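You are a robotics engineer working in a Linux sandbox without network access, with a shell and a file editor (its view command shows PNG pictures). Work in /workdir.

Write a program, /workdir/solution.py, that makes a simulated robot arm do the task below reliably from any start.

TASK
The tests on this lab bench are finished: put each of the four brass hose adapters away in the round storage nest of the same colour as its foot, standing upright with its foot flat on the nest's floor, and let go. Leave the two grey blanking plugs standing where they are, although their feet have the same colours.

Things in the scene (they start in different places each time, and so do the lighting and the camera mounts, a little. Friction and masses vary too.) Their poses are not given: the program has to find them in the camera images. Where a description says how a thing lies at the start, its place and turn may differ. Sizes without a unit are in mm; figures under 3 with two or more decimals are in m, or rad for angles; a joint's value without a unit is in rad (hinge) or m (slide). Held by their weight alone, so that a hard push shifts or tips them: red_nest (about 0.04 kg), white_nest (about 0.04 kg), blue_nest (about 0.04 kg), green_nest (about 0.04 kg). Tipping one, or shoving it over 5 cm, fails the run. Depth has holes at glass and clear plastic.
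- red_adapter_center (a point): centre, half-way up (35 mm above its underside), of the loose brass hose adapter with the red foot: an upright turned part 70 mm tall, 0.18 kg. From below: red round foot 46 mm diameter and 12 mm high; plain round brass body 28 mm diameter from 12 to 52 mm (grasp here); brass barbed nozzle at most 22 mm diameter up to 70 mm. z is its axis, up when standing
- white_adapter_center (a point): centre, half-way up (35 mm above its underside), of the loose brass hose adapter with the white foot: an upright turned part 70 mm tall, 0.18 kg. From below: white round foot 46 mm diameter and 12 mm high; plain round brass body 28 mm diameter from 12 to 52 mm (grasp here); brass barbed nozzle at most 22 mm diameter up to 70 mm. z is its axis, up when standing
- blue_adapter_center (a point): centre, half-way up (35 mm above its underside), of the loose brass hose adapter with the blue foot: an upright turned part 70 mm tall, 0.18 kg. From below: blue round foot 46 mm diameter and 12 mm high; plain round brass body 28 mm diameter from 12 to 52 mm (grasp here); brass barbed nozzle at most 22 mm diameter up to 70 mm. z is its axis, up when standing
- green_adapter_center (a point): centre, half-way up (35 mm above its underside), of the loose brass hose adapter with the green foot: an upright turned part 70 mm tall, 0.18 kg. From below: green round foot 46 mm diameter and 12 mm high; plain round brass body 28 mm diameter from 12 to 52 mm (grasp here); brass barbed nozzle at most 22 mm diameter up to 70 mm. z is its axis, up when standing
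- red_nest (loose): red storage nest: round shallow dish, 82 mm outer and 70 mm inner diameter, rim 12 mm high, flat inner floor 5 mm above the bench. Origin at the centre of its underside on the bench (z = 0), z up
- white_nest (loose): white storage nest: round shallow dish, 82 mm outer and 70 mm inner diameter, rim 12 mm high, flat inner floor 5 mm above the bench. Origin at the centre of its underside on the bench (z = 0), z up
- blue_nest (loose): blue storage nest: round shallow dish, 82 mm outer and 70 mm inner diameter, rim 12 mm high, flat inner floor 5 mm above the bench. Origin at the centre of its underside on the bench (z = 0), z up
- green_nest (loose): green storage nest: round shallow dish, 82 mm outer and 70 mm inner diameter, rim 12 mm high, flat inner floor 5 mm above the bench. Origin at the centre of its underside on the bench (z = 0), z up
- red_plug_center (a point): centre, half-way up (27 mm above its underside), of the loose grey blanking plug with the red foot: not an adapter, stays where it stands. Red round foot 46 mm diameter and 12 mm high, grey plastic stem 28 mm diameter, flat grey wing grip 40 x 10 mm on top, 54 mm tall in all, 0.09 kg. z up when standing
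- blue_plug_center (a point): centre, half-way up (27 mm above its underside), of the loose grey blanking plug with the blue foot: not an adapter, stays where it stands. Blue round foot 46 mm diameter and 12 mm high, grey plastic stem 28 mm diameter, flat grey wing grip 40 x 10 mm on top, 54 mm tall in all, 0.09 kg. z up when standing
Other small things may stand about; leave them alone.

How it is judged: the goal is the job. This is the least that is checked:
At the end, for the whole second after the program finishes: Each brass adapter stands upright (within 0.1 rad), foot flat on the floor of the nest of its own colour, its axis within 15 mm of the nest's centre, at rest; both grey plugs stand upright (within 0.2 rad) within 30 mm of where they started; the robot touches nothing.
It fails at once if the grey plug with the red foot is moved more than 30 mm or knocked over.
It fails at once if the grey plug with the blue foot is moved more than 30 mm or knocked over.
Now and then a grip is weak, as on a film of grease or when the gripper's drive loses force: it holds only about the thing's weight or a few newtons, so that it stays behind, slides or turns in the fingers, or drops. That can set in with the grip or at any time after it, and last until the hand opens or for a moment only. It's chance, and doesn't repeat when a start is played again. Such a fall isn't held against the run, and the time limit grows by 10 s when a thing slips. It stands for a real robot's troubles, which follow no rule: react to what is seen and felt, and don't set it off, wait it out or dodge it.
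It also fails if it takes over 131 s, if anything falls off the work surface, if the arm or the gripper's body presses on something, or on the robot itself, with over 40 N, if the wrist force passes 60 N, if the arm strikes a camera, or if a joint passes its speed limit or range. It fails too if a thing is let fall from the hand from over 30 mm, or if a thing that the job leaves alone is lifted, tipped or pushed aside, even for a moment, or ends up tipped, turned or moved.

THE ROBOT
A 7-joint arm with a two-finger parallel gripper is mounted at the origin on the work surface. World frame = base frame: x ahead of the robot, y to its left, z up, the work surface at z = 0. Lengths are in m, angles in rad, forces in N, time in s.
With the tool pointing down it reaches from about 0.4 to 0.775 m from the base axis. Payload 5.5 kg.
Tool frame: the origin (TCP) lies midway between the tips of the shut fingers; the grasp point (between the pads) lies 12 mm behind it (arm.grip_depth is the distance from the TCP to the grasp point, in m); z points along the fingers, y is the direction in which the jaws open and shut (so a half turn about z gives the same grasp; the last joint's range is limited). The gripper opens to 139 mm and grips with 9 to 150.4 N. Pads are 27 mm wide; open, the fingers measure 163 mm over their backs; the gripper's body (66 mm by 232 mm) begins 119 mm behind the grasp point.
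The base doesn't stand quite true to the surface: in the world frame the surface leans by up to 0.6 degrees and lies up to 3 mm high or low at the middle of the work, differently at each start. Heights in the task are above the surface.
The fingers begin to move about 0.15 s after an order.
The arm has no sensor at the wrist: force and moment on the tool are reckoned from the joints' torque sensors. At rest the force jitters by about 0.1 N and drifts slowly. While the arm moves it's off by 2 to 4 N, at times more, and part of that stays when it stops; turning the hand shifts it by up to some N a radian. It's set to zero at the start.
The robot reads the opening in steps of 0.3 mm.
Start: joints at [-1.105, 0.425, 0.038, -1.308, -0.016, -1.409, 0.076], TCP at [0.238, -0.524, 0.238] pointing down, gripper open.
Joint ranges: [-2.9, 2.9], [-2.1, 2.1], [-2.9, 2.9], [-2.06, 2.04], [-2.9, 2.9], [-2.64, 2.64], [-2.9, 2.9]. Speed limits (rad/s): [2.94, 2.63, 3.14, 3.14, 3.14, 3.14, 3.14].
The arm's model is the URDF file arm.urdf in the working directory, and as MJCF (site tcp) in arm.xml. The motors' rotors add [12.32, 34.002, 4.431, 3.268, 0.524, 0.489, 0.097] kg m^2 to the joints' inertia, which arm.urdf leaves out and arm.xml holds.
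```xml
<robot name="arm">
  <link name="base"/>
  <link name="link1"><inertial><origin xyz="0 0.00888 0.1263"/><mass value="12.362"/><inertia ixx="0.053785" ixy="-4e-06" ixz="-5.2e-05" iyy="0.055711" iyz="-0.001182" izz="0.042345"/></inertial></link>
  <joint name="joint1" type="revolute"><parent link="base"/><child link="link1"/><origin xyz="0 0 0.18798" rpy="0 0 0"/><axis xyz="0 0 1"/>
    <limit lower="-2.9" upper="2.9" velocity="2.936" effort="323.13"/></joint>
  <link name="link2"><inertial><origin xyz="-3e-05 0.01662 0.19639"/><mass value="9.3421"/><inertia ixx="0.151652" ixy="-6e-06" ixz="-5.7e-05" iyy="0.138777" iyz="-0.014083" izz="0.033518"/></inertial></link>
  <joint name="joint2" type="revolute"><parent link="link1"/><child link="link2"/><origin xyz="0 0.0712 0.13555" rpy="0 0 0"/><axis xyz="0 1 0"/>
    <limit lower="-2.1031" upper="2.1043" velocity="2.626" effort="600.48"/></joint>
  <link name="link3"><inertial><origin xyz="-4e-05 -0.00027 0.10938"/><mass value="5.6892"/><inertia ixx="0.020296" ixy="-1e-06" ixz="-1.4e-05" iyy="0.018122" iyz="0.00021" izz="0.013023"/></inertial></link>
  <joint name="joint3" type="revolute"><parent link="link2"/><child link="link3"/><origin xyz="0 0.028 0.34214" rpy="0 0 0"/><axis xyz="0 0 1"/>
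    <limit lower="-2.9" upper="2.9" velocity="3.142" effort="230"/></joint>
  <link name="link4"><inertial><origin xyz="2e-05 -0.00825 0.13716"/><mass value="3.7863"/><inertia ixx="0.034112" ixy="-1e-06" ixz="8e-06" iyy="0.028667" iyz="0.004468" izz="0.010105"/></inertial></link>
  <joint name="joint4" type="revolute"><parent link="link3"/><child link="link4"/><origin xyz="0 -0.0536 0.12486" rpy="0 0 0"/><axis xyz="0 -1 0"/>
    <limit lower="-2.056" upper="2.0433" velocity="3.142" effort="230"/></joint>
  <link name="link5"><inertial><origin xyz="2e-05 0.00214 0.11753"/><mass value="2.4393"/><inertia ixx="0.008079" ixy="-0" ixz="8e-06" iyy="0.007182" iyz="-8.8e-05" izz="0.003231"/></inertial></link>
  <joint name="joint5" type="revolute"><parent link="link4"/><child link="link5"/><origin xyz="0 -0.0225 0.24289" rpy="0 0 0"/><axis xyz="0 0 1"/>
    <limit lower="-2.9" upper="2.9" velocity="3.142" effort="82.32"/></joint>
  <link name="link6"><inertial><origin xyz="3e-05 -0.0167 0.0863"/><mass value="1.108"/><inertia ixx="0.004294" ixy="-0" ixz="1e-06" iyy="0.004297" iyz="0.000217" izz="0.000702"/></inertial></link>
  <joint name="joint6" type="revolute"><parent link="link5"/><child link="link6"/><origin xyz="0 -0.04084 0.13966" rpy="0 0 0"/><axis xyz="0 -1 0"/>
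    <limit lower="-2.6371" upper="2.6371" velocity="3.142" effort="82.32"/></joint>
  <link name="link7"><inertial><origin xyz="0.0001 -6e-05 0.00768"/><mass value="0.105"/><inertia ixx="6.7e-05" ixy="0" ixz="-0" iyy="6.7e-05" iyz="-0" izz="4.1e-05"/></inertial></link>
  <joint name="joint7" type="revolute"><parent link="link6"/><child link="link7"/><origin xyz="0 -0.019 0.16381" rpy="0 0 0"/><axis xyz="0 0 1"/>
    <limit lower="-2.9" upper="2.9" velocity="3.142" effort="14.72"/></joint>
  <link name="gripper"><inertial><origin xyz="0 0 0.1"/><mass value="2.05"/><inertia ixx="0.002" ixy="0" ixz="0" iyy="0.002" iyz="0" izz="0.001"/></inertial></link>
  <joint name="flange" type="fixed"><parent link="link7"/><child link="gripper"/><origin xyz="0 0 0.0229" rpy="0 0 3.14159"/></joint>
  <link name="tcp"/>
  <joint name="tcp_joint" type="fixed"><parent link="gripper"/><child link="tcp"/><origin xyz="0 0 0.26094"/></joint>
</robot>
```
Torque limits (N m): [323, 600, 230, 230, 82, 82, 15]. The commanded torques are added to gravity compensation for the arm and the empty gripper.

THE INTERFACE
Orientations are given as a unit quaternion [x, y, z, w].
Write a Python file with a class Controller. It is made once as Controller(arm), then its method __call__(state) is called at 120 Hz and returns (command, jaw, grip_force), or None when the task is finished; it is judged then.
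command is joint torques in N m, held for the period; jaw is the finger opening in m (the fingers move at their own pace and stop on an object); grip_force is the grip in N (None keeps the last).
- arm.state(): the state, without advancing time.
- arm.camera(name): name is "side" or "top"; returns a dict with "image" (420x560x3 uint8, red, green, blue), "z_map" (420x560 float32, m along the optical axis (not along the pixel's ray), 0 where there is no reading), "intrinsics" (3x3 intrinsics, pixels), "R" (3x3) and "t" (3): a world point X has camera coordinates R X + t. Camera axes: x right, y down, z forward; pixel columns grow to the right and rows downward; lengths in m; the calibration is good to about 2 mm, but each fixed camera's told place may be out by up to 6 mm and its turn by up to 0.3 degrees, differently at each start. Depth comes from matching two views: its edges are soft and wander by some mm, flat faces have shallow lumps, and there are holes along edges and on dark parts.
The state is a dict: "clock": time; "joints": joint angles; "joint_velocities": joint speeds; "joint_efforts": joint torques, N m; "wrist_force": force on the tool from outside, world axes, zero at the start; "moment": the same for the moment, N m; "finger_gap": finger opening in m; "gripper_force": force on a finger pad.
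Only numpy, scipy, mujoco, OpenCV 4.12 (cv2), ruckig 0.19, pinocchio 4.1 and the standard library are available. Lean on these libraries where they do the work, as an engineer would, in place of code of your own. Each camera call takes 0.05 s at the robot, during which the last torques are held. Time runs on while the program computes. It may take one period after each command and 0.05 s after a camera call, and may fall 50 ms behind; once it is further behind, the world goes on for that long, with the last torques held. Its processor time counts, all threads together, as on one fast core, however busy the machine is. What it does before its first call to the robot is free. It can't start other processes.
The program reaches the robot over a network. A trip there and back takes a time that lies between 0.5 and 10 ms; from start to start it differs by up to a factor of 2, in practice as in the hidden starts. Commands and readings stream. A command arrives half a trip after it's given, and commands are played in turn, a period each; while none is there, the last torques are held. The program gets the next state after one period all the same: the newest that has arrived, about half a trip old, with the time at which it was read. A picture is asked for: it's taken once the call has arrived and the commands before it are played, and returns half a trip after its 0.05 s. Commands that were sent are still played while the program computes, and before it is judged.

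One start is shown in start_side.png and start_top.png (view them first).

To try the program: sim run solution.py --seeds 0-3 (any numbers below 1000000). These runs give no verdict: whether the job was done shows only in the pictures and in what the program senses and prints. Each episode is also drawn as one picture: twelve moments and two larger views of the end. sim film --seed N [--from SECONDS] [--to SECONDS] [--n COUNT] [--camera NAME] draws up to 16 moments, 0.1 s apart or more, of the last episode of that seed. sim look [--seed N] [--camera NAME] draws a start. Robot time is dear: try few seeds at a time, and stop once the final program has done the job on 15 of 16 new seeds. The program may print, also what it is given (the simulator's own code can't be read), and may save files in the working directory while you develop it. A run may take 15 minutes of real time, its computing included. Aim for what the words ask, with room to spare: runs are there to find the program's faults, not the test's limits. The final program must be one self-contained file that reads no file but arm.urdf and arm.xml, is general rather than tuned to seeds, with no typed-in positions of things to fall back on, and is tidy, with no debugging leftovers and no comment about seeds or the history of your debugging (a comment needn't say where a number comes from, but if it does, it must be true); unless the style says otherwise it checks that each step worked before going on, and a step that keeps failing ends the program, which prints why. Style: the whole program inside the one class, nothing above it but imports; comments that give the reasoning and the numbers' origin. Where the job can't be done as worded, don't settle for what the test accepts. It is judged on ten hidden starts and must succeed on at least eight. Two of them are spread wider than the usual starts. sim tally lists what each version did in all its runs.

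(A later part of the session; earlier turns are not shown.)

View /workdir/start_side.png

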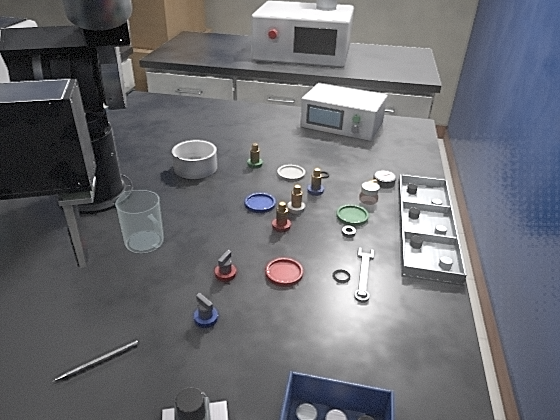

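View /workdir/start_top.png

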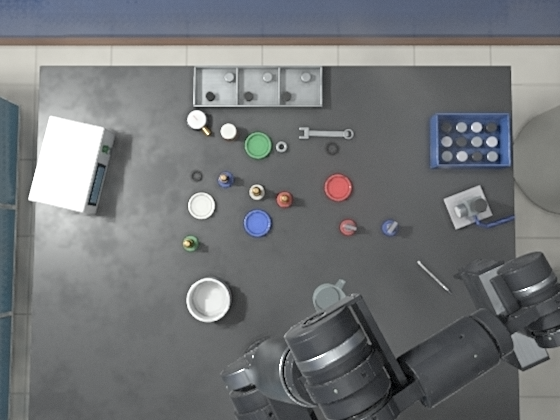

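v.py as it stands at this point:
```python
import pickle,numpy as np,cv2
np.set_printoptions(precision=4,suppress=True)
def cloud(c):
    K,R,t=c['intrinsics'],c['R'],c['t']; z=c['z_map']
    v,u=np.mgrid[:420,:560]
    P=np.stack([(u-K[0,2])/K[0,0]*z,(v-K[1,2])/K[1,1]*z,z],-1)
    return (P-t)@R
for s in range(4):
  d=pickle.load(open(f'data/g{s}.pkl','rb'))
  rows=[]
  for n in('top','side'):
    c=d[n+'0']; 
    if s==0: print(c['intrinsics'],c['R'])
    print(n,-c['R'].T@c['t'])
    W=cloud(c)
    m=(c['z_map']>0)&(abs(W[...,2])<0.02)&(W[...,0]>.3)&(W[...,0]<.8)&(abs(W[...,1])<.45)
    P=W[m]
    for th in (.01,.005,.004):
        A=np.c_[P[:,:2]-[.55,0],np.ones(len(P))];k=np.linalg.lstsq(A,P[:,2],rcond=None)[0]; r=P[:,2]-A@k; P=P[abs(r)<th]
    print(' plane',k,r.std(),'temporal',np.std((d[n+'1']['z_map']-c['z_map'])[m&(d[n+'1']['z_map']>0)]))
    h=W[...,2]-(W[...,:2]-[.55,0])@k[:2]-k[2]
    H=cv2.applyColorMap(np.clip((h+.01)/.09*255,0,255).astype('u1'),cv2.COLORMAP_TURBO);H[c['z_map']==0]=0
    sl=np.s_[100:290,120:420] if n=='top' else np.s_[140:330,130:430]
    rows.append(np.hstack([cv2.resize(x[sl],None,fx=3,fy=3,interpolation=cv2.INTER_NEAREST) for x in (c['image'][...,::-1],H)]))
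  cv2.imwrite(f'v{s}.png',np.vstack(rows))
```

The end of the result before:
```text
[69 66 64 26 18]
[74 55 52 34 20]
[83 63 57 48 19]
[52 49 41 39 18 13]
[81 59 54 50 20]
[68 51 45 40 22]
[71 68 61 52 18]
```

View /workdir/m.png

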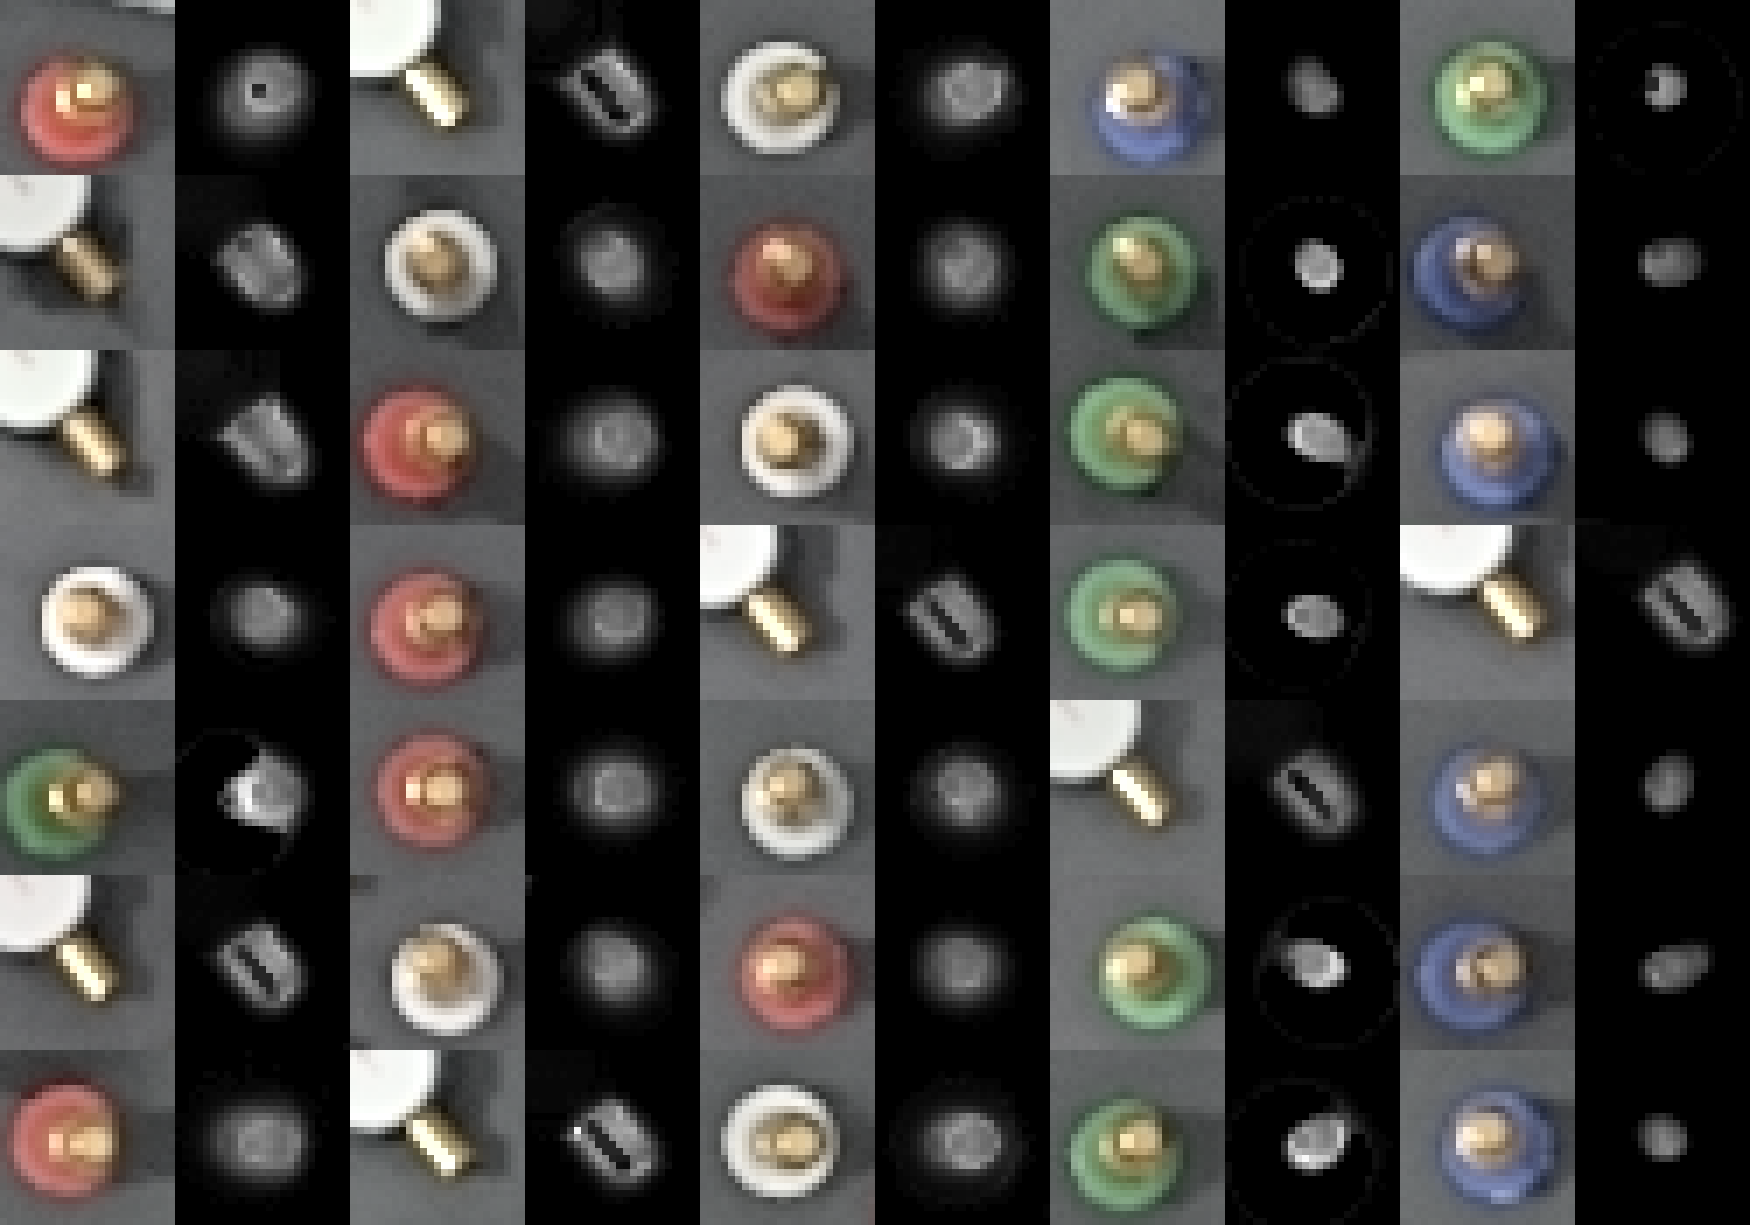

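```bash
cd /workdir; cat > solution.py <<'E'
import itertools
from types import SimpleNamespace

import cv2
import mujoco
import numpy as np
import ruckig
from scipy import ndimage
from scipy.interpolate import CubicSpline
from scipy.optimize import least_squares
from scipy.spatial.transform import Rotation


class Controller:
    """Puts each brass adapter into the nest of its foot's colour.

    The job is one loop: park the arm out of the top camera's way, survey the
    bench, move one adapter that is not home yet. The next survey checks that
    move, so an adapter that slipped, fell over or sits badly is just met again
    where it is. The steps are generators that yield once per control period.

    Units are m, rad, s and N. A "height" is above the bench, a "z" is in the
    robot's frame. Hand poses are those of the grasp point between the pads.
    """

    DT = 1 / 120
    COLOURS = ("red", "green", "blue", "white")
    UP = np.array([0.0, 0.0, 1.0])

    # Sizes from the task description.
    FOOT_RADIUS, BODY_RADIUS = 0.023, 0.014
    NEST_RADIUS, NEST_FLOOR, NEST_RIM = 0.041, 0.005, 0.012
    HOUSING_HALF = (0.033, 0.116)
    HOUSING_FRONT = 0.119               # behind the grasp point
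    PAD_HALF, FINGER_THICKNESS = 0.0135, 0.012
    # The housing's back face behind the grasp point, measured in depth images.
    HOUSING_BACK = 0.2465

    # The body spans 12 to 52 mm. Gripped at 34 mm the pads are all on it and
    # the fingertips are 10 mm above the foot.
    GRIP_HEIGHT = 0.034
    OPENING = 0.058                     # 15 mm of play on each side of the body
    GRIP_FORCE = 50.0                   # far more than the 1.8 N weight needs
    # An adapter can slide 30 mm down before the pads leave its body and the
    # finger gap shows it, so it is carried with that much to spare.
    SLIDE = 0.030
    HOVER = 0.14                        # grasp point's height between moves
    TOUCH_FORCE = 5.0                   # clear of the 2 to 4 N error in motion
    TOUCH_SPEED = 0.025
    # Slow enough for a dropped adapter to stay up: toppling over its foot's
    # edge lifts its centre by 7 mm, which takes sqrt(2 g 0.007) = 0.37 m/s.
    CARRY_SPEED = 0.2
    TRIES = 6                           # moves of one adapter before giving up

    # Map of the bench: origin, cell size and shape cover the arm's reach.
    MAP_ORIGIN, CELL, MAP_SHAPE = np.array([0.0, -0.85]), 0.003, (334, 567)
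    LEVELS = np.r_[0.008, np.arange(0.015, 0.1, 0.005), np.arange(0.1, 0.2, 0.02)]

    def __init__(self, arm):
        cv2.setNumThreads(1)
        self.arm = arm
        self.model = mujoco.MjModel.from_xml_path("arm.xml")
        self.model.opt.gravity[:] = 0   # the robot compensates gravity itself
        self.data = mujoco.MjData(self.model)
        self.joint_limits = self.model.jnt_range[:, 1] - 0.03
        self.joint_limits[5] = 2.3      # keeps the housing off the forearm
        self.hand_points = self._hand_points()
        self.cells = self.MAP_ORIGIN + self.CELL * np.moveaxis(np.indices(self.MAP_SHAPE), 0, -1)

        self.shift = np.zeros(2)        # corrects the top camera's x, y
        self.bench = np.zeros(3)        # bench z = bench . (x, y, 1)
        self.nests, self.adapters = {}, {}
        self.seated = set()             # colours felt to land on their nest's floor

        self.state = arm.state()
        self.park = self.state["joints"].copy()
        self.q, self.qd, self.qdd = self.park.copy(), np.zeros(7), np.zeros(7)
        self.integral = np.zeros(7)
        self.jaw = self.OPENING
        self.script = self._job()

    def __call__(self, state):
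        self.state = state
        try:
            next(self.script)
        except StopIteration:
            return None
        except RuntimeError as reason:
            print(f"Stopped at {state['clock']:.1f} s: {reason}")
            return None
        return self._torques(), self.jaw, self.GRIP_FORCE

    # ------------------------------------------------------------- the job

    def _job(self):
        yield from self._survey()
        yield from self._calibrate()
        tries = dict.fromkeys(self.COLOURS, 0)
        while True:
            waiting = [a for a in self.adapters.values() if not self._is_home(a)]
            if not waiting:
                print(f"All four adapters stand in their nests ({self.state['clock']:.1f} s).")
                return
            plan = yield from self._choose(waiting)
            colour = plan.adapter.colour
            tries[colour] += 1
            if tries[colour] > self.TRIES:
                raise RuntimeError(f"the {colour} adapter is not home after {self.TRIES} tries")
            self.seated.discard(colour)
            outcome = yield from self._transfer(plan)
            print(f"{self.state['clock']:.1f} s, {colour} adapter: {outcome}")
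            yield from self._travel(np.r_[self.park[:6], self.q[6]])
            yield from self._survey()

    def _is_home(self, adapter):
        """Seen near its nest's centre and felt to land on the floor.

        The foot has 12 mm of play. Sight alone won't do: a foot that rests on
        the rim leans the nozzle inwards, which looks centred from above.
        """
        offset = np.linalg.norm(adapter.xy - self.nests[adapter.colour])
        return adapter.standing and offset < 0.008 and adapter.colour in self.seated

    def _choose(self, waiting):
        """A plan for the first adapter that can be moved, the least hemmed-in first."""
        def gap_to_others(adapter, xy):
            return min(np.linalg.norm(other.xy - xy)
                       for other in self.adapters.values() if other is not adapter)

        waiting.sort(key=lambda a: -gap_to_others(a, a.xy))
        for margin in (0.012, 0.004):
            for adapter in waiting:
                nest = self.nests[adapter.colour]
                if gap_to_others(adapter, nest) > 0.05:     # two feet side by side
                    plan = yield from self._plan(adapter, nest, margin)
                    if plan:
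                        return plan
        raise RuntimeError("no clear way to move: " + ", ".join(a.colour for a in waiting))

    def _transfer(self, plan):
        """Moves one adapter and says how it went. Ends with the empty hand up."""
        self.jaw = self.OPENING
        yield from self._travel(plan.hover)
        yield from self._lift(plan.pick[2] + 0.06, 0.25)
        yield from self._wait(0.1)
        if (yield from self._feel_down(plan.pick[2], 0.06 if plan.adapter.standing else 0.04)):
            stopped_at = self._pose(self.q)[0][2]
            if stopped_at > plan.pick[2] + 0.01:
                yield from self._withdraw()
                return "the fingers met something on the way down"
            yield from self._lift(stopped_at + 0.002, self.TOUCH_SPEED)

        gap = yield from self._grip()
        if abs(gap - 2 * self.BODY_RADIUS) > 0.004:
            yield from self._withdraw()
            return f"no grip on its body (finger gap {gap * 1000:.0f} mm)"
        floor = plan.place[2] + self._pose(self.q)[0][2] - plan.pick[2]

        def held():
            return self.state["finger_gap"] > 0.01

        def slipping():
            return (abs(self.state["finger_gap"] - gap) > 0.002
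                    or self.state["gripper_force"] < 0.4 * self.GRIP_FORCE)

        def should_stop():
            """A slipping adapter is put down at the first bare spot."""
            under = self._pose(self.q)[0] * (1, 1, 0)
            return not held() or (slipping() and self._clearance(plan.room, under) > 0.035)

        trouble = yield from self._lift(plan.carry_z, 0.12, slipping)
        if not trouble:
            trouble = yield from self._follow(plan.carry, self.CARRY_SPEED, should_stop)
        yield from self._wait(0.2)
        if trouble:
            if held():
                here = self._pose(self.q)[0]
                yield from self._feel_down(self._bench_z(here) + self.GRIP_HEIGHT - 0.004,
                                           self.TOUCH_SPEED, lambda: not held())
            yield from self._withdraw()
            return "slipped"

        # 6 mm past the expected floor the fingertips are still above the foot.
        touched = yield from self._feel_down(floor - 0.006, self.TOUCH_SPEED, lambda: not held())
        miss = self._pose(self.q)[0][2] - floor
        # The rim is 7 mm above the floor; the bench's slope is good to about 2 mm.
        sound = touched and abs(miss) < 0.0045 and not slipping() and plan.adapter.standing
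        yield from self._withdraw()
        if sound:
            self.seated.add(plan.adapter.colour)
        return f"set down {miss * 1000:+.1f} mm from the floor's height" + ("" if sound else ", to be re-seated")

    def _grip(self):
        """Closes the fingers and returns the gap at which they came to rest."""
        self.jaw = 0.0
        yield from self._wait(0.35)     # 0.15 s until they start, 0.12 s to the body
        for _ in range(10):
            gap = self.state["finger_gap"]
            yield from self._wait(0.1)
            if abs(self.state["finger_gap"] - gap) < 0.0004:
                break
        return self.state["finger_gap"]

    def _withdraw(self):
        """Opens the fingers and takes the hand straight up."""
        self.jaw = self.OPENING
        deadline = self.state["clock"] + 2.0
        while self.state["finger_gap"] < self.OPENING - 0.004:
            if self.state["clock"] > deadline:
                raise RuntimeError("the fingers do not open")
            yield
        yield from self._wait(0.1)
        here = self._pose(self.q)[0]
        yield from self._lift(max(here[2] + 0.01, self._bench_z(here) + self.HOVER), 0.2)

    # ------------------------------------------------------------ planning

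    def _plan(self, adapter, nest, margin):
        """The cheapest way to move an adapter that keeps `margin` from other things.

        The jaws always close level, so the hand's attitude is a yaw and a lean
        about the jaw axis. A standing adapter is taken with no lean unless
        reach calls for some. A lying one is taken leaning over its nozzle and
        is stood up by swinging the hand over to lean the other way.
        """
        room = yield from self._room(adapter)
        place = np.r_[nest, self._bench_z(nest) + self.NEST_FLOOR + self.GRIP_HEIGHT]
        centre = np.r_[adapter.xy, self._bench_z(adapter.xy) + adapter.height]

        def cost(point, yaw, lean):
            """Infinite if too tight; room beyond 30 mm earns nothing more."""
            free = self._clearance(room, point + self.hand_points @ self._attitude(yaw, lean).T)
            return np.inf if free < margin else 150 * max(0.03 - free, 0)

        turns = np.radians(np.arange(-180, 180, 15))
        grasps = []                     # cost, point, yaw, lean, lean at the nest
        if adapter.standing:
            for yaw, lean in itertools.product(turns, (0.0, 0.15, -0.15, 0.3, -0.3)):
                grasps.append((30 * abs(lean), centre, yaw, lean, lean))
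        else:
            swing = np.pi / 2 + adapter.droop
            for lean, rise, flip in itertools.product(np.radians((50, 40, 30, 20)),
                                                      (0.003, 0.009, 0.015), (1, -1)):
                # The fingertips' low corner stays `rise` above the bench.
                corner = self.arm.grip_depth * np.cos(lean) + self.PAD_HALF * np.sin(lean)
                point = centre + self.UP * max(corner + rise - adapter.height, 0)
                grasps.append((200 * rise + 2 * (swing - lean), point,
                               adapter.heading + np.pi * (flip < 0), flip * lean, flip * (lean - swing)))

        options, nest_costs = [], {}
        for base, point, yaw, lean, end_lean in grasps:
            base += cost(point, yaw, lean)
            if np.isfinite(base):
                for turn in turns:
                    key = (round((yaw + turn) % (2 * np.pi), 4), end_lean)
                    if key not in nest_costs:
                        nest_costs[key] = cost(place, yaw + turn, end_lean)
                    # Unturned, an error that both places share cancels out.
                    total = base + nest_costs[key] + abs(turn)
                    if np.isfinite(total):
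                        options.append((total, point, (yaw, lean), (yaw + turn, end_lean)))
            yield

        route = self._route(room, centre[:2], nest)
        reached = {}

        def reach(point, attitude):
            key = (*point, round(attitude[0] % (2 * np.pi), 4), attitude[1])
            if key not in reached:
                reached[key] = self._reach(point, self._attitude(*attitude))
            return reached[key]

        for _, point, start, end in sorted(options, key=lambda option: option[0]):
            known = len(reached)
            if reach(point, start) is not None and reach(place, end) is not None:
                plan = self._work_out(room, route, reach(point, start), point, start, place, end, margin)
                yield
                if plan:
                    plan.adapter, plan.room = adapter, room
                    return plan
            elif len(reached) > known:
                yield
        return None

    def _work_out(self, room, route, q_pick, pick, start, place, end, margin):
        """Joint paths for one choice of attitudes, or None if the arm can't do it."""
        attitudes = [self._attitude(*a) for a in np.linspace(start, end, len(route))]
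        # The load is taken as a disc of the foot's size, slid down as far as it
        # can unnoticed. One that is being stood up swings out by its nozzle.
        radius = self.FOOT_RADIUS if start[1] == end[1] else 0.04
        load = self._ring(radius, 12) @ np.eye(2, 3) - self.UP * (self.GRIP_HEIGHT + self.SLIDE)
        swept = np.vstack([np.r_[xy, 0] + np.vstack([self.hand_points @ attitude.T, load])
                           for xy, attitude in zip(route, attitudes)])
        lowest = place[2] + self.SLIDE + 0.018      # the slid foot clears the rim by 11 mm
        for z in lowest + np.arange(0, 0.12, 0.01):
            if self._clearance(room, swept + self.UP * z) >= margin:
                break
        else:
            return None

        rise = self._column(q_pick, max(z, self._bench_z(pick) + self.HOVER))
        lift = self._column(q_pick, z)
        if rise is None or lift is None:
            return None
        carry = self._trace(lift[-1], [np.r_[xy, z] for xy in route], attitudes)
        if carry is None or any(self._column(carry[-1], end_z) is None
                                for end_z in (place[2] - 0.006, self._bench_z(place) + self.HOVER)):
            return None
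        return SimpleNamespace(hover=rise[-1], pick=pick, place=place, carry=carry, carry_z=z)

    def _route(self, room, start, goal):
        """A smooth bow that passes over as little as it can, in case the load drops."""
        u = np.linspace(0, 1, 30)[:, None]
        a, b = complex(*start), complex(*goal)
        arc = a * (b / a) ** u          # a spiral round the base stays within reach
        sideways = 1j * (b - a) / max(abs(b - a), 0.1)

        def bow(early, late):
            line = arc + sideways * 3 * u * (1 - u) * (early * (1 - u) + late * u)
            return np.c_[line.real, line.imag]

        def cost(route):
            cells = tuple(self._cell(route).T)
            near_flat = np.clip(1 - room[0][cells] / 0.04, 0, 1)
            near_tall = np.clip(1 - room[3][cells] / 0.07, 0, 1)
            off_reach = np.clip(abs(np.hypot(*route.T) - 0.59) - 0.15, 0, None)
            weight = 1 + 3 * near_flat + 20 * near_tall ** 2 + 1000 * off_reach
            return np.linalg.norm(np.gradient(route, axis=0), axis=1) @ weight

        bulges = np.linspace(-0.2, 0.2, 11)
        return min((bow(*pair) for pair in itertools.product(bulges, bulges)), key=cost)

    def _room(self, adapter):
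        """For each of LEVELS, the distance to the nearest other thing that tall."""
        heights = self.heights.copy()
        along = np.zeros(2) if adapter.standing else self._ring(1, 1, adapter.heading)[0]
        # Rub the adapter out, with the 8 mm or so by which depth smears it.
        for offset, radius in ((-0.026, 0.032), (0.0, 0.031), (0.026, 0.022)):
            heights[self._disc(adapter.xy + offset * along, radius)] = 0
        for nest in self.nests.values():
            disc = self._disc(nest, self.NEST_RADIUS)
            heights[disc] = np.where(heights[disc] > 0.02, heights[disc], self.NEST_RIM)
        room = []
        for level in self.LEVELS:
            free = (heights < level).astype(np.uint8)
            room.append(cv2.distanceTransform(free, cv2.DIST_L2, 5) * self.CELL)
            if len(room) % 4 == 0:
                yield
        return np.array(room)

    def _clearance(self, room, points):
        """Least sideways distance from the points to anything that reaches up to them."""
        points = np.atleast_2d(points)
        # Depth rounds off the tops of things, the more the taller they are.
        height = 0.9 * (points[:, 2] - self._bench_z(points))
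        level = np.maximum(np.searchsorted(self.LEVELS, height, side="right") - 1, 0)
        return room[(level, *self._cell(points[:, :2]).T)].min()

    def _hand_points(self):
        """Outline of the open fingers and the housing, about the grasp point."""
        back = self.OPENING / 2 + self.FINGER_THICKNESS
        fingers = itertools.product(np.linspace(-self.PAD_HALF, self.PAD_HALF, 3),
                                    (-back, -self.OPENING / 2, self.OPENING / 2, back),
                                    np.linspace(self.arm.grip_depth, -self.HOUSING_FRONT, 10))
        x, y = self.HOUSING_HALF
        housing = itertools.product((-x, x), np.linspace(-y, y, 13),
                                    -np.linspace(self.HOUSING_FRONT, self.HOUSING_BACK, 6))
        return np.array([*fingers, *housing])

    # ---------------------------------------------------------- perception

    def _look(self, name, frames):
        """Mean of several frames (one has about 4 mm of depth noise) as world points."""
        image = depth = count = 0
        for _ in range(frames):
            shot = self.arm.camera(name)
            image = image + shot["image"].astype(np.float32) / frames
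            depth = depth + shot["z_map"]
            count = count + (shot["z_map"] > 0).astype(np.float32)
            yield
        valid = count > frames / 2
        rows, columns = np.indices(valid.shape)
        view = SimpleNamespace(image=image, valid=valid, eye=-shot["R"].T @ shot["t"],
                               matrix=shot["intrinsics"] @ shot["R"])
        view.rays = np.dstack([columns, rows, np.ones_like(rows)]) @ np.linalg.inv(view.matrix).T
        if name == "top":
            view.eye[:2] += self.shift
        view.points = view.eye + view.rays * (depth / np.maximum(count, 1))[..., None]
        yield

        # The bench as this camera sees it, from within the arm's working ring.
        sample = view.points[::3, ::3][valid[::3, ::3]]
        sample = sample[self._in_reach(sample) & (abs(sample[:, 2]) < 0.03)]
        basis = np.c_[sample[:, :2], np.ones(len(sample))]
        view.plane = np.array([0, 0, np.median(sample[:, 2])])
        for band in (0.012, 0.006, 0.004):
            near = abs(sample[:, 2] - basis @ view.plane) < band
            view.plane = np.linalg.lstsq(basis[near], sample[near, 2], rcond=None)[0]
        view.height = valid * (view.points @ np.r_[-view.plane[:2], 1] - view.plane[2])
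        yield
        return view

    def _survey(self):
        """Finds nests, adapters and obstacles; looks again if one is missing or rolling."""
        previous = {}
        for _ in range(8):
            yield from self._wait(0.15)
            top = self.top = yield from self._look("top", 5)
            for colour in self.COLOURS:
                nest = self._find_nest(top, colour)
                if nest is not None:    # a nest hidden by a fallen adapter keeps its place
                    self.nests[colour] = nest
                yield
            self.adapters = self._find_standing(top)
            yield
            if len(self.adapters) < len(self.COLOURS):
                self.adapters = {**self._find_lying(top), **self.adapters}
            faults = [f"no {c} nest in sight" for c in self.COLOURS if c not in self.nests]
            faults += [f"no {c} adapter in sight" for c in self.COLOURS if c not in self.adapters]
            faults += [f"the {c} adapter is still rolling" for c, a in self.adapters.items()
                       if not a.standing and np.linalg.norm(a.xy - previous.get(c, np.inf)) > 0.003]
            if not faults:
                self._map_heights(top)
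                return
            previous = {c: a.xy for c, a in self.adapters.items()}
        raise RuntimeError("; ".join(faults))

    def _map_heights(self, top):
        """The tallest thing in each map cell."""
        smooth = cv2.medianBlur(top.height.astype(np.float32), 3)
        # Above 0.2 m there is only the parked arm.
        solid = top.valid & (smooth > self.LEVELS[0]) & (top.height < 0.2)
        self.heights = np.zeros(self.MAP_SHAPE)
        np.maximum.at(self.heights, tuple(self._cell(top.points[solid][:, :2]).T), smooth[solid])
        # A wide hole in the depth is glass. Its height is unknown: take it as 0.13 m.
        glass = cv2.morphologyEx((~top.valid).astype(np.uint8), cv2.MORPH_OPEN, np.ones((7, 7), np.uint8))
        self.heights[tuple(self._cell(self._on_plane(top, glass > 0, 0.0)).T)] = 0.13

    def _find_nest(self, top, colour):
        """Centre of the low 82 mm disc of this colour, or None."""
        tint = self._tint(top.image, colour)
        flat = self._sample(top, tint, self.cells, self.NEST_RIM / 2)
        radius = self.CELL * np.hypot(*np.mgrid[-18:19, -18:19])
        inside = abs(radius - (self.NEST_RADIUS - 0.007)) < 0.005
        outside = abs(radius - (self.NEST_RADIUS + 0.007)) < 0.005
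        match = cv2.filter2D(flat, -1, inside / inside.sum() - outside / outside.sum())
        match *= self._in_reach(self.cells)

        radii = np.arange(-0.009, 0.0091, 0.0005) + self.NEST_RADIUS
        spokes = self._ring(1, 48)
        for _ in range(6):
            guess = self.cells[np.unravel_index(match.argmax(), match.shape)]
            match[self._disc(guess, 0.025)] = 0
            # The outer edge is where the tint falls fastest along each spoke.
            profile = self._sample(top, tint, guess + spokes[:, None] * radii[:, None], self.NEST_RIM / 2)
            fall = -ndimage.gaussian_filter1d(profile, 3, axis=1, order=1, mode="nearest")
            edge = guess + spokes * radii[fall.argmax(axis=1), None]
            fit = least_squares(lambda c: np.hypot(*(edge - c[:2]).T) - c[2],
                                np.r_[guess, self.NEST_RADIUS], loss="cauchy", f_scale=0.001)
            is_round = np.mean((abs(fit.fun) < 0.002) & (profile[:, 6] - profile[:, -5] > 0.05)) > 0.6
            rim = self._sample(top, top.height, fit.x[:2] + 0.035 * spokes[None], self.NEST_RIM)
            if is_round and abs(fit.x[2] - self.NEST_RADIUS) < 0.004 and np.median(rim) < 0.02:
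                return fit.x[:2]
        return None

    def _find_standing(self, top):
        """Slim brass-topped peaks of about 70 mm. The plugs are 54 mm tall and grey."""
        smooth = cv2.medianBlur(top.height.astype(np.float32), 3)
        labels, count = ndimage.label((smooth > 0.035) & top.valid & self._in_reach(top.points))
        brass = self._tint(top.image, "brass")
        found = {}
        for label, box in enumerate(ndimage.find_objects(labels), 1):
            blob = labels[box] == label
            if not 20 < blob.sum() < 400:
                continue
            height, points = smooth[box][blob], top.points[box][blob][:, :2]
            tip = np.argsort(height)[-9:]
            if not 0.058 < height[tip].mean() < 0.095 or brass[box][blob][tip].mean() < 0.06:
                continue
            own = np.linalg.norm(points - points[tip].mean(axis=0), axis=1) < 0.022
            xy = np.average(points[own], axis=0, weights=np.minimum(height[own], 0.055) - 0.035)
            # The foot shows best on the side that faces the camera.
            towards = np.angle(complex(*(top.eye[:2] - xy)))
            arc = np.array([self._ring(0.019, 1, towards + a) for a in np.linspace(-1.5, 1.5, 15)])
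            colour = self._name_colour(self._sample(top, top.image, xy + arc, 0.012))
            in_nest = any(np.linalg.norm(xy - nest) < self.NEST_RADIUS for nest in self.nests.values())
            found[colour] = SimpleNamespace(colour=colour, xy=xy, standing=True,
                                            height=self.GRIP_HEIGHT + self.NEST_FLOOR * in_nest)
        return found

    def _find_lying(self, top):
        """Fallen adapters: brass patches of about 58 x 28 mm with a taller foot at one end."""
        brass = (self._tint(top.image, "brass") > 0.08) & self._in_reach(top.points)
        brass = cv2.morphologyEx(brass.astype(np.uint8), cv2.MORPH_CLOSE, np.ones((5, 5), np.uint8))
        labels, count = ndimage.label(brass & (top.height > 0.008) & (top.height < 0.058))
        found = {}
        for label in np.flatnonzero(np.bincount(labels.ravel())[1:] > 95) + 1:
            points = self._on_plane(top, labels == label, 0.02)
            middle = points.mean(axis=0)
            along = np.linalg.eigh(np.cov(points.T))[1][:, 1]

            def strip(offset, field, height):
                across = np.linspace(-0.006, 0.006, 5)[:, None] * (-along[1], along[0])
                return self._sample(top, field, (middle + offset * along + across)[None], height)

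            if strip(0.031, top.height, 0.04).mean() > strip(-0.031, top.height, 0.04).mean():
                along = -along          # from the foot towards the nozzle
            if strip(-0.031, top.height, 0.04).mean() < 0.026:
                continue                # no foot: some other brass thing
            colour = self._name_colour(strip(-0.034, top.image, 0.04))
            # The patch's middle is 40 mm from the underside. Resting on its foot's
            # edge and its nozzle the adapter droops by atan(12 / 58) = 0.2 rad.
            offset = self.GRIP_HEIGHT - 0.04
            height = max(strip(offset, top.height, 0.03).mean() - 0.012, 0.018)
            found[colour] = SimpleNamespace(colour=colour, xy=middle + offset * along, standing=False,
                                            height=height, heading=np.angle(complex(*along)), droop=0.2)
        return found

    def _calibrate(self):
        """Ties both cameras to the robot; as told they can be 15 mm out at the bench.

        The side camera sees three faces of the gripper's housing, whose place
        the joints give. The top camera can't see past the wrist, so it is tied
        to the side camera through the adapters, which both see.
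        """
        side = yield from self._look("side", 4)
        middle = np.mean([a.xy for a in self.adapters.values()], axis=0)
        middle *= 0.58 / np.linalg.norm(middle)
        facing = np.angle(complex(*(side.eye[:2] - middle)))
        poses = [self._reach(np.r_[middle, self.HOVER], self._attitude(facing + np.pi / 4 + k * np.pi / 2, 0))
                 for k in range(4)]
        poses = sorted((q for q in poses if q is not None), key=lambda q: abs(q[6] - self.q[6]))
        errors = []
        for q in poses:
            yield from self._travel(q)
            yield from self._wait(0.25)
            error = self._housing_error((yield from self._look("side", 3)))
            if error is not None:
                errors.append(error)
            if len(errors) == 2:
                break
        if not errors:
            raise RuntimeError("the side camera does not show the gripper where it should be")
        error = np.mean(errors, axis=0)

        offsets = [self._body_axis(side, a.xy) for a in self.adapters.values() if a.standing]
        offsets = [offset for offset in offsets if offset is not None]
        if not offsets:
            raise RuntimeError("the side camera shows none of the adapters")
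        self.shift = np.median(offsets, axis=0) - error[:2]
        # Each camera's tilt is out by as much, so the slope is their mean.
        slope = (side.plane[:2] + self.top.plane[:2]) / 2
        self.bench = np.r_[slope, side.plane @ np.r_[middle, 1] - error[2] - slope @ middle]

        self.top.eye[:2] += self.shift
        self.top.points[..., :2] += self.shift
        self._map_heights(self.top)
        for colour in self.COLOURS:
            self.nests[colour] += self.shift
            self.adapters[colour].xy += self.shift

    def _housing_error(self, side):
        """Where the side camera sees the housing less where it is, or None."""
        point, attitude = self._pose(self.state["joints"])
        centre = point - attitude[:, 2] * (self.HOUSING_FRONT + self.HOUSING_BACK) / 2
        half = np.r_[self.HOUSING_HALF, (self.HOUSING_BACK - self.HOUSING_FRONT) / 2]
        local = (side.points[side.valid] - centre) @ attitude
        local = local[(abs(local) < half + 0.02).all(axis=1)]
        face = half * np.sign((side.eye - centre) @ attitude)
        error = np.zeros(3)
        for band, axis in itertools.product((0.015, 0.006, 0.004), range(3)):
            points = local - error
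            # Stay 12 mm off the edges, where depth is soft, and off the wrist.
            on_face = np.delete(abs(points) < half - 0.012, axis, axis=1).all(axis=1)
            on_face &= abs(points[:, axis] - face[axis]) < band
            if axis == 2:
                on_face &= abs(points[:, 1]) > 0.05
            if on_face.sum() < 40:
                return None
            error[axis] += np.median(points[on_face, axis]) - face[axis]
        return attitude @ error

    def _body_axis(self, side, xy):
        """Offset from xy of the 28 mm cylinder that the side camera sees there, or None."""
        points = side.points[(side.height > 0.022) & (side.height < 0.046)][:, :2] - xy
        points = points[np.hypot(*points.T) < 0.04]
        if len(points) < 40:
            return None
        away = xy - side.eye[:2]
        away /= np.linalg.norm(away)
        across = np.array([-away[1], away[0]])
        # Sideways the outline tells; in range only the middle does, as the
        # flanks are smeared into the background.
        sideways = points @ across
        middle = np.median(sideways)
        own = abs(sideways - middle) < 0.02
        middle = sideways[own].mean()
        front = abs(sideways - middle) < 0.006
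        if front.sum() < 15 or np.ptp(sideways[own]) < 0.02:
            return None
        bulge = np.sqrt(self.BODY_RADIUS ** 2 - (sideways[front] - middle) ** 2)
        return middle * across + np.median(points[front] @ away + bulge) * away

    @staticmethod
    def _tint(image, colour):
        """How strongly each pixel has a colour; divided by brightness to discount shade."""
        r, g, b = np.moveaxis(image, -1, 0)
        if colour == "white":
            return np.log(np.minimum(np.minimum(r, g), b) + 20)
        excess = {"red": lambda: r - np.maximum(g, b),
                  "green": lambda: g - np.maximum(r, b),
                  "blue": lambda: b - np.maximum(r, g),
                  "brass": lambda: np.minimum(g - b, 2.5 * (r - g) + 15)}[colour]()
        return excess / (np.maximum(np.maximum(r, g), b) + 20)

    def _name_colour(self, pixels):
        """The foot colour of some pixels. Brass bleeds into them and reads a little red."""
        bias = {"red": 0.17, "green": 0.04, "blue": 0.04}
        scores = {c: np.median(self._tint(pixels, c)) - bias[c] for c in bias}
        scores["white"] = 0.0
        return max(scores, key=scores.get)

    @staticmethod
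    def _sample(view, field, xy, height):
        """An image's values at a 2-D array of bench places at a given height."""
        z = xy @ view.plane[:2] + view.plane[2] + height
        pixels = (np.dstack([xy, z]) - view.eye) @ view.matrix.T
        pixels = (pixels[..., :2] / pixels[..., 2:]).astype(np.float32)
        return cv2.remap(field.astype(np.float32), pixels, None, cv2.INTER_LINEAR,
                         borderMode=cv2.BORDER_REPLICATE)

    @staticmethod
    def _on_plane(view, mask, height):
        """x, y at which the masked pixels' rays pass a given height."""
        normal, rays = np.r_[-view.plane[:2], 1], view.rays[mask]
        distance = (view.plane[2] + height - view.eye @ normal) / (rays @ normal)
        return view.eye[:2] + rays[:, :2] * distance[:, None]

    @staticmethod
    def _in_reach(points):
        """The arm's working ring ahead of the base, with some 70 mm to spare."""
        return (abs(np.hypot(points[..., 0], points[..., 1]) - 0.59) < 0.26) & (points[..., 0] > 0.2)

    @staticmethod
    def _ring(radius, count, first=0.0):
        angles = first + 2 * np.pi * np.arange(count) / count
        return radius * np.c_[np.cos(angles), np.sin(angles)]

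    def _cell(self, xy):
        index = np.rint((xy - self.MAP_ORIGIN) / self.CELL).astype(int)
        return np.clip(index, 0, np.array(self.MAP_SHAPE) - 1)

    def _disc(self, xy, radius):
        return np.hypot(self.cells[:, :1, 0] - xy[0], self.cells[:1, :, 1] - xy[1]) < radius

    def _bench_z(self, point):
        return point[..., :2] @ self.bench[:2] + self.bench[2]

    # ---------------------------------------------------------- kinematics

    @staticmethod
    def _attitude(yaw, lean):
        """Tool pointing down, its back leant by `lean` towards the direction `yaw`."""
        cy, sy, cl, sl = np.cos(yaw), np.sin(yaw), np.cos(lean), np.sin(lean)
        return np.array([[-cy * cl, -sy, -cy * sl], [-sy * cl, cy, -sy * sl], [sl, 0, -cl]])

    def _pose(self, q):
        self.data.qpos[:] = q
        mujoco.mj_kinematics(self.model, self.data)
        attitude = self.data.site_xmat[0].reshape(3, 3).copy()
        return self.data.site_xpos[0] - self.arm.grip_depth * attitude[:, 2], attitude

    def _solve(self, q, point, attitude, steps):
        """Newton inverse kinematics. Joint 3 is left alone, which keeps the elbow up."""
        q, jacobian = q.copy(), np.zeros((6, 7))
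        for _ in range(steps):
            here, now = self._pose(q)
            error = np.r_[point - here, cv2.Rodrigues(attitude @ now.T)[0].ravel()]
            if abs(error).max() < 2e-5:
                return q
            mujoco.mj_comPos(self.model, self.data)
            mujoco.mj_jac(self.model, self.data, jacobian[:3], jacobian[3:], here, self.model.site_bodyid[0])
            jacobian[:, 2] = 0
            step = jacobian.T @ np.linalg.solve(jacobian @ jacobian.T + 1e-5 * np.eye(6), error)
            q += step / max(1, abs(step).max() / 0.4)
        return None

    def _allowed(self, q):
        """Within range, and with elbow and wrist bent clear of their singular poses."""
        return q is not None and (abs(q) < self.joint_limits).all() and q[3] < -0.2 and q[5] < -0.15

    def _reach(self, point, attitude):
        """Joints for a pose, starting from the parked posture turned towards it, or None."""
        seed = np.r_[np.arctan2(point[1], point[0]), self.park[1], 0, self.park[3], 0, self.park[5], 0]
        twist = self._pose(seed)[1].T @ attitude
        seed[6] = np.arctan2(twist[1, 0] - twist[0, 1], twist[0, 0] + twist[1, 1])
        q = self._solve(seed, point, attitude, 25)
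        if q is not None:
            q[6] = (q[6] + np.pi) % (2 * np.pi) - np.pi
        return q if self._allowed(q) else None

    def _trace(self, q, points, attitudes):
        """Joint waypoints that follow the poses without a jump, or None."""
        path = []
        for point, attitude in zip(points, attitudes):
            last, q = q, self._solve(q, point, attitude, 8)
            if not self._allowed(q) or abs(q - last).max() > 0.45:
                return None
            path.append(q)
        return np.array(path)

    def _column(self, q, z):
        """Joint waypoints that take the hand straight up or down to z, or None."""
        point, attitude = self._pose(q)
        return self._trace(q, np.linspace(point, np.r_[point[:2], z], 8), [attitude] * 8)

    # -------------------------------------------------------------- motion

    def _wait(self, seconds):
        for _ in range(round(seconds / self.DT)):
            yield

    def _travel(self, goal):
        """Joint move of the empty hand, arched if it would pass low."""
        u = np.linspace(0, 1, 15)[:, None]
        for arch in np.arange(0, 0.5, 0.05):
            path = self.q + u * (goal - self.q)
            path[:, 1] -= arch * 4 * (u * (1 - u)).ravel()      # the shoulder lifts the hand
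            poses = [self._pose(q) for q in path]
            points = np.vstack([point + self.hand_points @ attitude.T for point, attitude in poses])
            tops = cv2.dilate(self.heights, np.ones((15, 15), np.uint8))
            spare = points[:, 2] - np.maximum(tops[tuple(self._cell(points[:, :2]).T)], 0.07)
            spare = spare.reshape(len(path), -1).min(axis=1)
            if spare.min() >= min(0.03, spare[0], spare[-1]):
                break
            yield
        hit = yield from self._follow(path, 0.6, lambda: np.linalg.norm(self.state["wrist_force"]) > 35)
        if hit:
            raise RuntimeError("the hand ran into something")

    def _lift(self, z, speed, stop=None):
        """Straight up or down to z. True if `stop` cut it short."""
        path = self._column(self.q, z)
        if path is None:
            raise RuntimeError("a vertical move is out of the arm's reach")
        return (yield from self._follow(path, speed, stop))

    def _feel_down(self, z, speed, stop=lambda: False):
        """Down to z or until the hand is pushed back. True if it was.

        The force reading has an offset that depends on the pose, so it is
        taken against its value just before.
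        """
        readings = []
        for _ in range(12):
            readings.append(self.state["wrist_force"][2])
            yield
        rest = np.mean(readings)
        path = self._column(self.q, min(z, self._pose(self.q)[0][2]))
        if path is None:
            raise RuntimeError("a vertical move is out of the arm's reach")
        for _ in self._follow(path, speed, stop):
            readings.append(self.state["wrist_force"][2])
            if np.mean(readings[-2:]) - rest > self.TOUCH_FORCE:
                # Stop where the arm is: braking along the path would press on.
                self.q, self.qd, self.qdd = self.state["joints"].copy(), np.zeros(7), np.zeros(7)
                return True
            yield
        return False

    def _follow(self, path, speed, stop=None):
        """Runs along joint waypoints. True if `stop` fired, after braking on the path.

        The path's parameter is the time it would take at full speed: `speed`
        for the hand and 1.4 rad/s, about half their limit, for the joints.
        Ruckig gives that parameter a smooth start and end.
        """
        path = np.vstack([self.q, path[1:]])
        points = np.array([self._pose(q)[0] for q in path])
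        spans = np.hypot(np.linalg.norm(np.diff(points, axis=0), axis=1) / speed,
                         abs(np.diff(path, axis=0)).max(axis=1) / 1.4)
        knots = np.r_[0, np.cumsum(np.maximum(spans, 0.005))]
        curve = CubicSpline(knots, path)

        timing, given, out = ruckig.Ruckig(1, self.DT), ruckig.InputParameter(1), ruckig.OutputParameter(1)
        given.current_position, given.target_position = [0.0], [knots[-1]]
        given.max_velocity, given.max_acceleration, given.max_jerk = [1.0], [4.0], [30.0]
        stopped, result = False, ruckig.Result.Working
        while result == ruckig.Result.Working:
            if stop and not stopped and stop():
                stopped = True
                given.control_interface = ruckig.ControlInterface.Velocity
            result = timing.update(given, out)
            out.pass_to_input(given)
            s, v, a = min(out.new_position[0], knots[-1]), out.new_velocity[0], out.new_acceleration[0]
            self.q, self.qd = curve(s), curve(s, 1) * v
            self.qdd = curve(s, 2) * v * v + curve(s, 1) * a
            yield
        self.qd, self.qdd = np.zeros(7), np.zeros(7)
        return stopped

    def _torques(self):
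        """Computed-torque PID.

        22 rad/s is well below what the 20 ms or so of loop delay allows. The
        integral takes up joint friction and the load. The reading is about a
        period and a half older than the command, so it is compared with the
        reference of that time.
        """
        omega = 22.0
        error = self.q - 1.5 * self.DT * self.qd - self.state["joints"]
        rate_error = self.qd - self.DT * self.qdd - self.state["joint_velocities"]
        self.integral = np.clip(self.integral + 4 * error * self.DT, -0.02, 0.02)
        self.data.qpos[:], self.data.qvel[:] = self.state["joints"], self.qd
        self.data.qacc[:] = self.qdd + omega ** 2 * (error + self.integral) + 1.6 * omega * rate_error
        mujoco.mj_inverse(self.model, self.data)
        return self.data.qfrc_inverse.copy()
E
cat > off.py <<'E'
import pickle,numpy as np,time,sys
from solution import Controller
np.set_printoptions(precision=4,suppress=True,linewidth=160)
class Arm:
    grip_depth=.0115
    def __init__(s,d): s.d=d; s.k=0
    def state(s): return s.d['state']
    def camera(s,n): s.k+=1; return s.d[n+str(s.k%3)]
def run(g):
    n=0;t0=t=time.process_time();mx=0
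    try:
        while True:
            next(g); n+=1; u=time.process_time(); mx=max(mx,u-t); t=u
    except StopIteration as e:
        run.info=(n,round(time.process_time()-t0,3),round(mx,3)); return e.value
if __name__=='__main__':
  for s in range(4):
    c=Controller(Arm(pickle.load(open(f'data/g{s}.pkl','rb'))))
    run(c._survey()); print(s,run.info,c.nests)
    side=run(c._look('side',3))
    for a in c.adapters.values():
        print('  ',a.colour,a.xy,c._body_axis(side,a.xy)*1000)
    for a in c.adapters.values():
        p=run(c._plan(a,c.nests[a.colour],.012)); print('   plan',run.info,p and (round(p.carry_z,3),p.hover,p.carry[-1][6]))
    print(c._find_lying(c.top))
E
python off.py
```

```text
0 (30, 2.007, 0.854) {'red': array([0.4874, 0.2872]), 'green': array([ 0.7073, -0.1434]), 'blue': array([0.7102, 0.0903]), 'white': array([ 0.5451, -0.091 ])}
   red [ 0.5962 -0.2057] [-7.5021 -4.3716]
   green [0.5701 0.2505] [-6.6031  1.4014]
   blue [0.5027 0.0202] [-5.774   0.1704]
   white [ 0.3579 -0.2855] [-6.4102 -5.5939]
   plan (126, 1.666, 1.187) (np.float64(0.087), array([-0.274 ,  0.615 ,  0.    , -1.2993,  0.    , -1.2273, -0.274 ]), np.float64(0.5975400914360015))
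   plan (126, 1.229, 1.101) (np.float64(0.087), array([ 0.4731,  0.5982,  0.    , -1.3284,  0.    , -1.2149,  0.4731]), np.float64(-0.14907973355843876))
   plan (126, 0.329, 0.169) (np.float64(0.087), array([ 0.1132,  0.364 ,  0.    , -1.708 , -0.    , -1.0697,  0.1132]), np.float64(0.17776064701801925))
   plan (126, 0.145, 0.04) (np.float64(0.087), array([-0.5929,  0.2779,  0.    , -1.8323, -0.    , -1.0315, -0.5929]), np.float64(-0.09896665058230666))
{}
1 (60, 2.525, 1.02) {'red': array([ 0.4454, -0.1583]), 'green': array([0.5061, 0.0256]), 'white': array([ 0.6426, -0.2046]), 'blue': array([0.41, 0.41])}
   white [ 0.5183 -0.3691] [  6.6444 -14.0447]
   red [ 0.4913 -0.0686] [  8.5918 -12.9514]
   green [ 0.4272 -0.2464] [  4.2812 -11.4259]
   blue [0.4281 0.1083] [  7.7549 -13.4868]
   plan (126, 1.648, 1.536) (np.float64(0.087), array([-0.5611,  0.6268,  0.    , -1.2786, -0.    , -1.2362, -0.5611]), np.float64(-0.2537052225032859))
   plan (126, 0.097, 0.025) (np.float64(0.087), array([-0.0645,  0.3505,  0.    , -1.728 , -0.    , -1.0631, -0.0645]), np.float64(-0.26374511585712))
   plan (126, 0.105, 0.027) (np.float64(0.087), array([-0.4485,  0.3451,  0.    , -1.736 , -0.    , -1.0605, -0.4485]), np.float64(0.1230618306532805))
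   plan (126, 0.1, 0.032) (np.float64(0.087), array([ 0.331 ,  0.2468,  0.    , -1.8748, -0.    , -1.0199, -0.1926]), np.float64(0.3252584592073932))
{}
2 (30, 0.761, 0.518) {'red': array([0.5595, 0.2781]), 'green': array([ 0.3937, -0.2082]), 'blue': array([ 0.5065, -0.0307]), 'white': array([ 0.6647, -0.2788])}
   white [ 0.6418 -0.052 ] [1.5477 2.4868]
   blue [ 0.6006 -0.1825] [0.5711 0.2108]
   green [0.4965 0.0796] [-1.7288  1.1728]
   red [0.4019 0.1568] [-0.753   2.6355]
   plan (126, 1.092, 0.97) (np.float64(0.087), array([-0.0237,  0.6429,  0.    , -1.2501, -0.    , -1.2486, -0.0237]), np.float64(-0.3461926142949741))
   plan (126, 0.116, 0.033) (np.float64(0.087), array([-0.2364,  0.6086,  0.    , -1.3104,  0.    , -1.2226, -0.2364]), np.float64(0.011863370715819038))
   plan (126, 0.129, 0.032) (np.float64(0.087), array([ 0.2322,  0.3634,  0.    , -1.7088, -0.    , -1.0694,  0.2322]), np.float64(-0.4037657250498294))
   plan (151, 0.143, 0.026) (np.float64(0.087), array([ 0.3982,  0.3494,  0.    , -1.7346,  0.0623, -1.1967,  0.3714]), np.float64(0.4520838615409187))
{}
3 (30, 0.253, 0.054) {'red': array([0.3689, 0.3355]), 'green': array([ 0.5091, -0.2085]), 'blue': array([0.635 , 0.1152]), 'white': array([ 0.6222, -0.2807])}
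   red [ 0.516 -0.018] [2.6384 5.546 ]
   white [0.4552 0.1378] [1.1363 6.4533]
   green [ 0.4217 -0.1206] [-1.1453  2.76  ]
   blue [ 0.3699 -0.403 ] [-1.7658  2.4842]
   plan (126, 0.369, 0.243) (np.float64(0.087), array([ 0.0363,  0.3891,  0.    , -1.6701, -0.    , -1.0824,  0.0363]), np.float64(0.8117658412070078))
   plan (126, 0.139, 0.04) (np.float64(0.087), array([ 0.3712,  0.3118,  0.    , -1.7844, -0.    , -1.0454,  0.3712]), np.float64(-0.3700112365504916))
   plan (126, 0.139, 0.037) (np.float64(0.087), array([-0.1946,  0.2411,  0.    , -1.8825, -0.    , -1.018 , -0.1946]), np.float64(-0.32190153541708494))
   plan (126, 0.142, 0.04) (np.float64(0.087), array([-0.7609,  0.4479,  0.    , -1.5785, -0.    , -1.1152, -0.7609]), np.float64(0.2364240193458721))
{}
```

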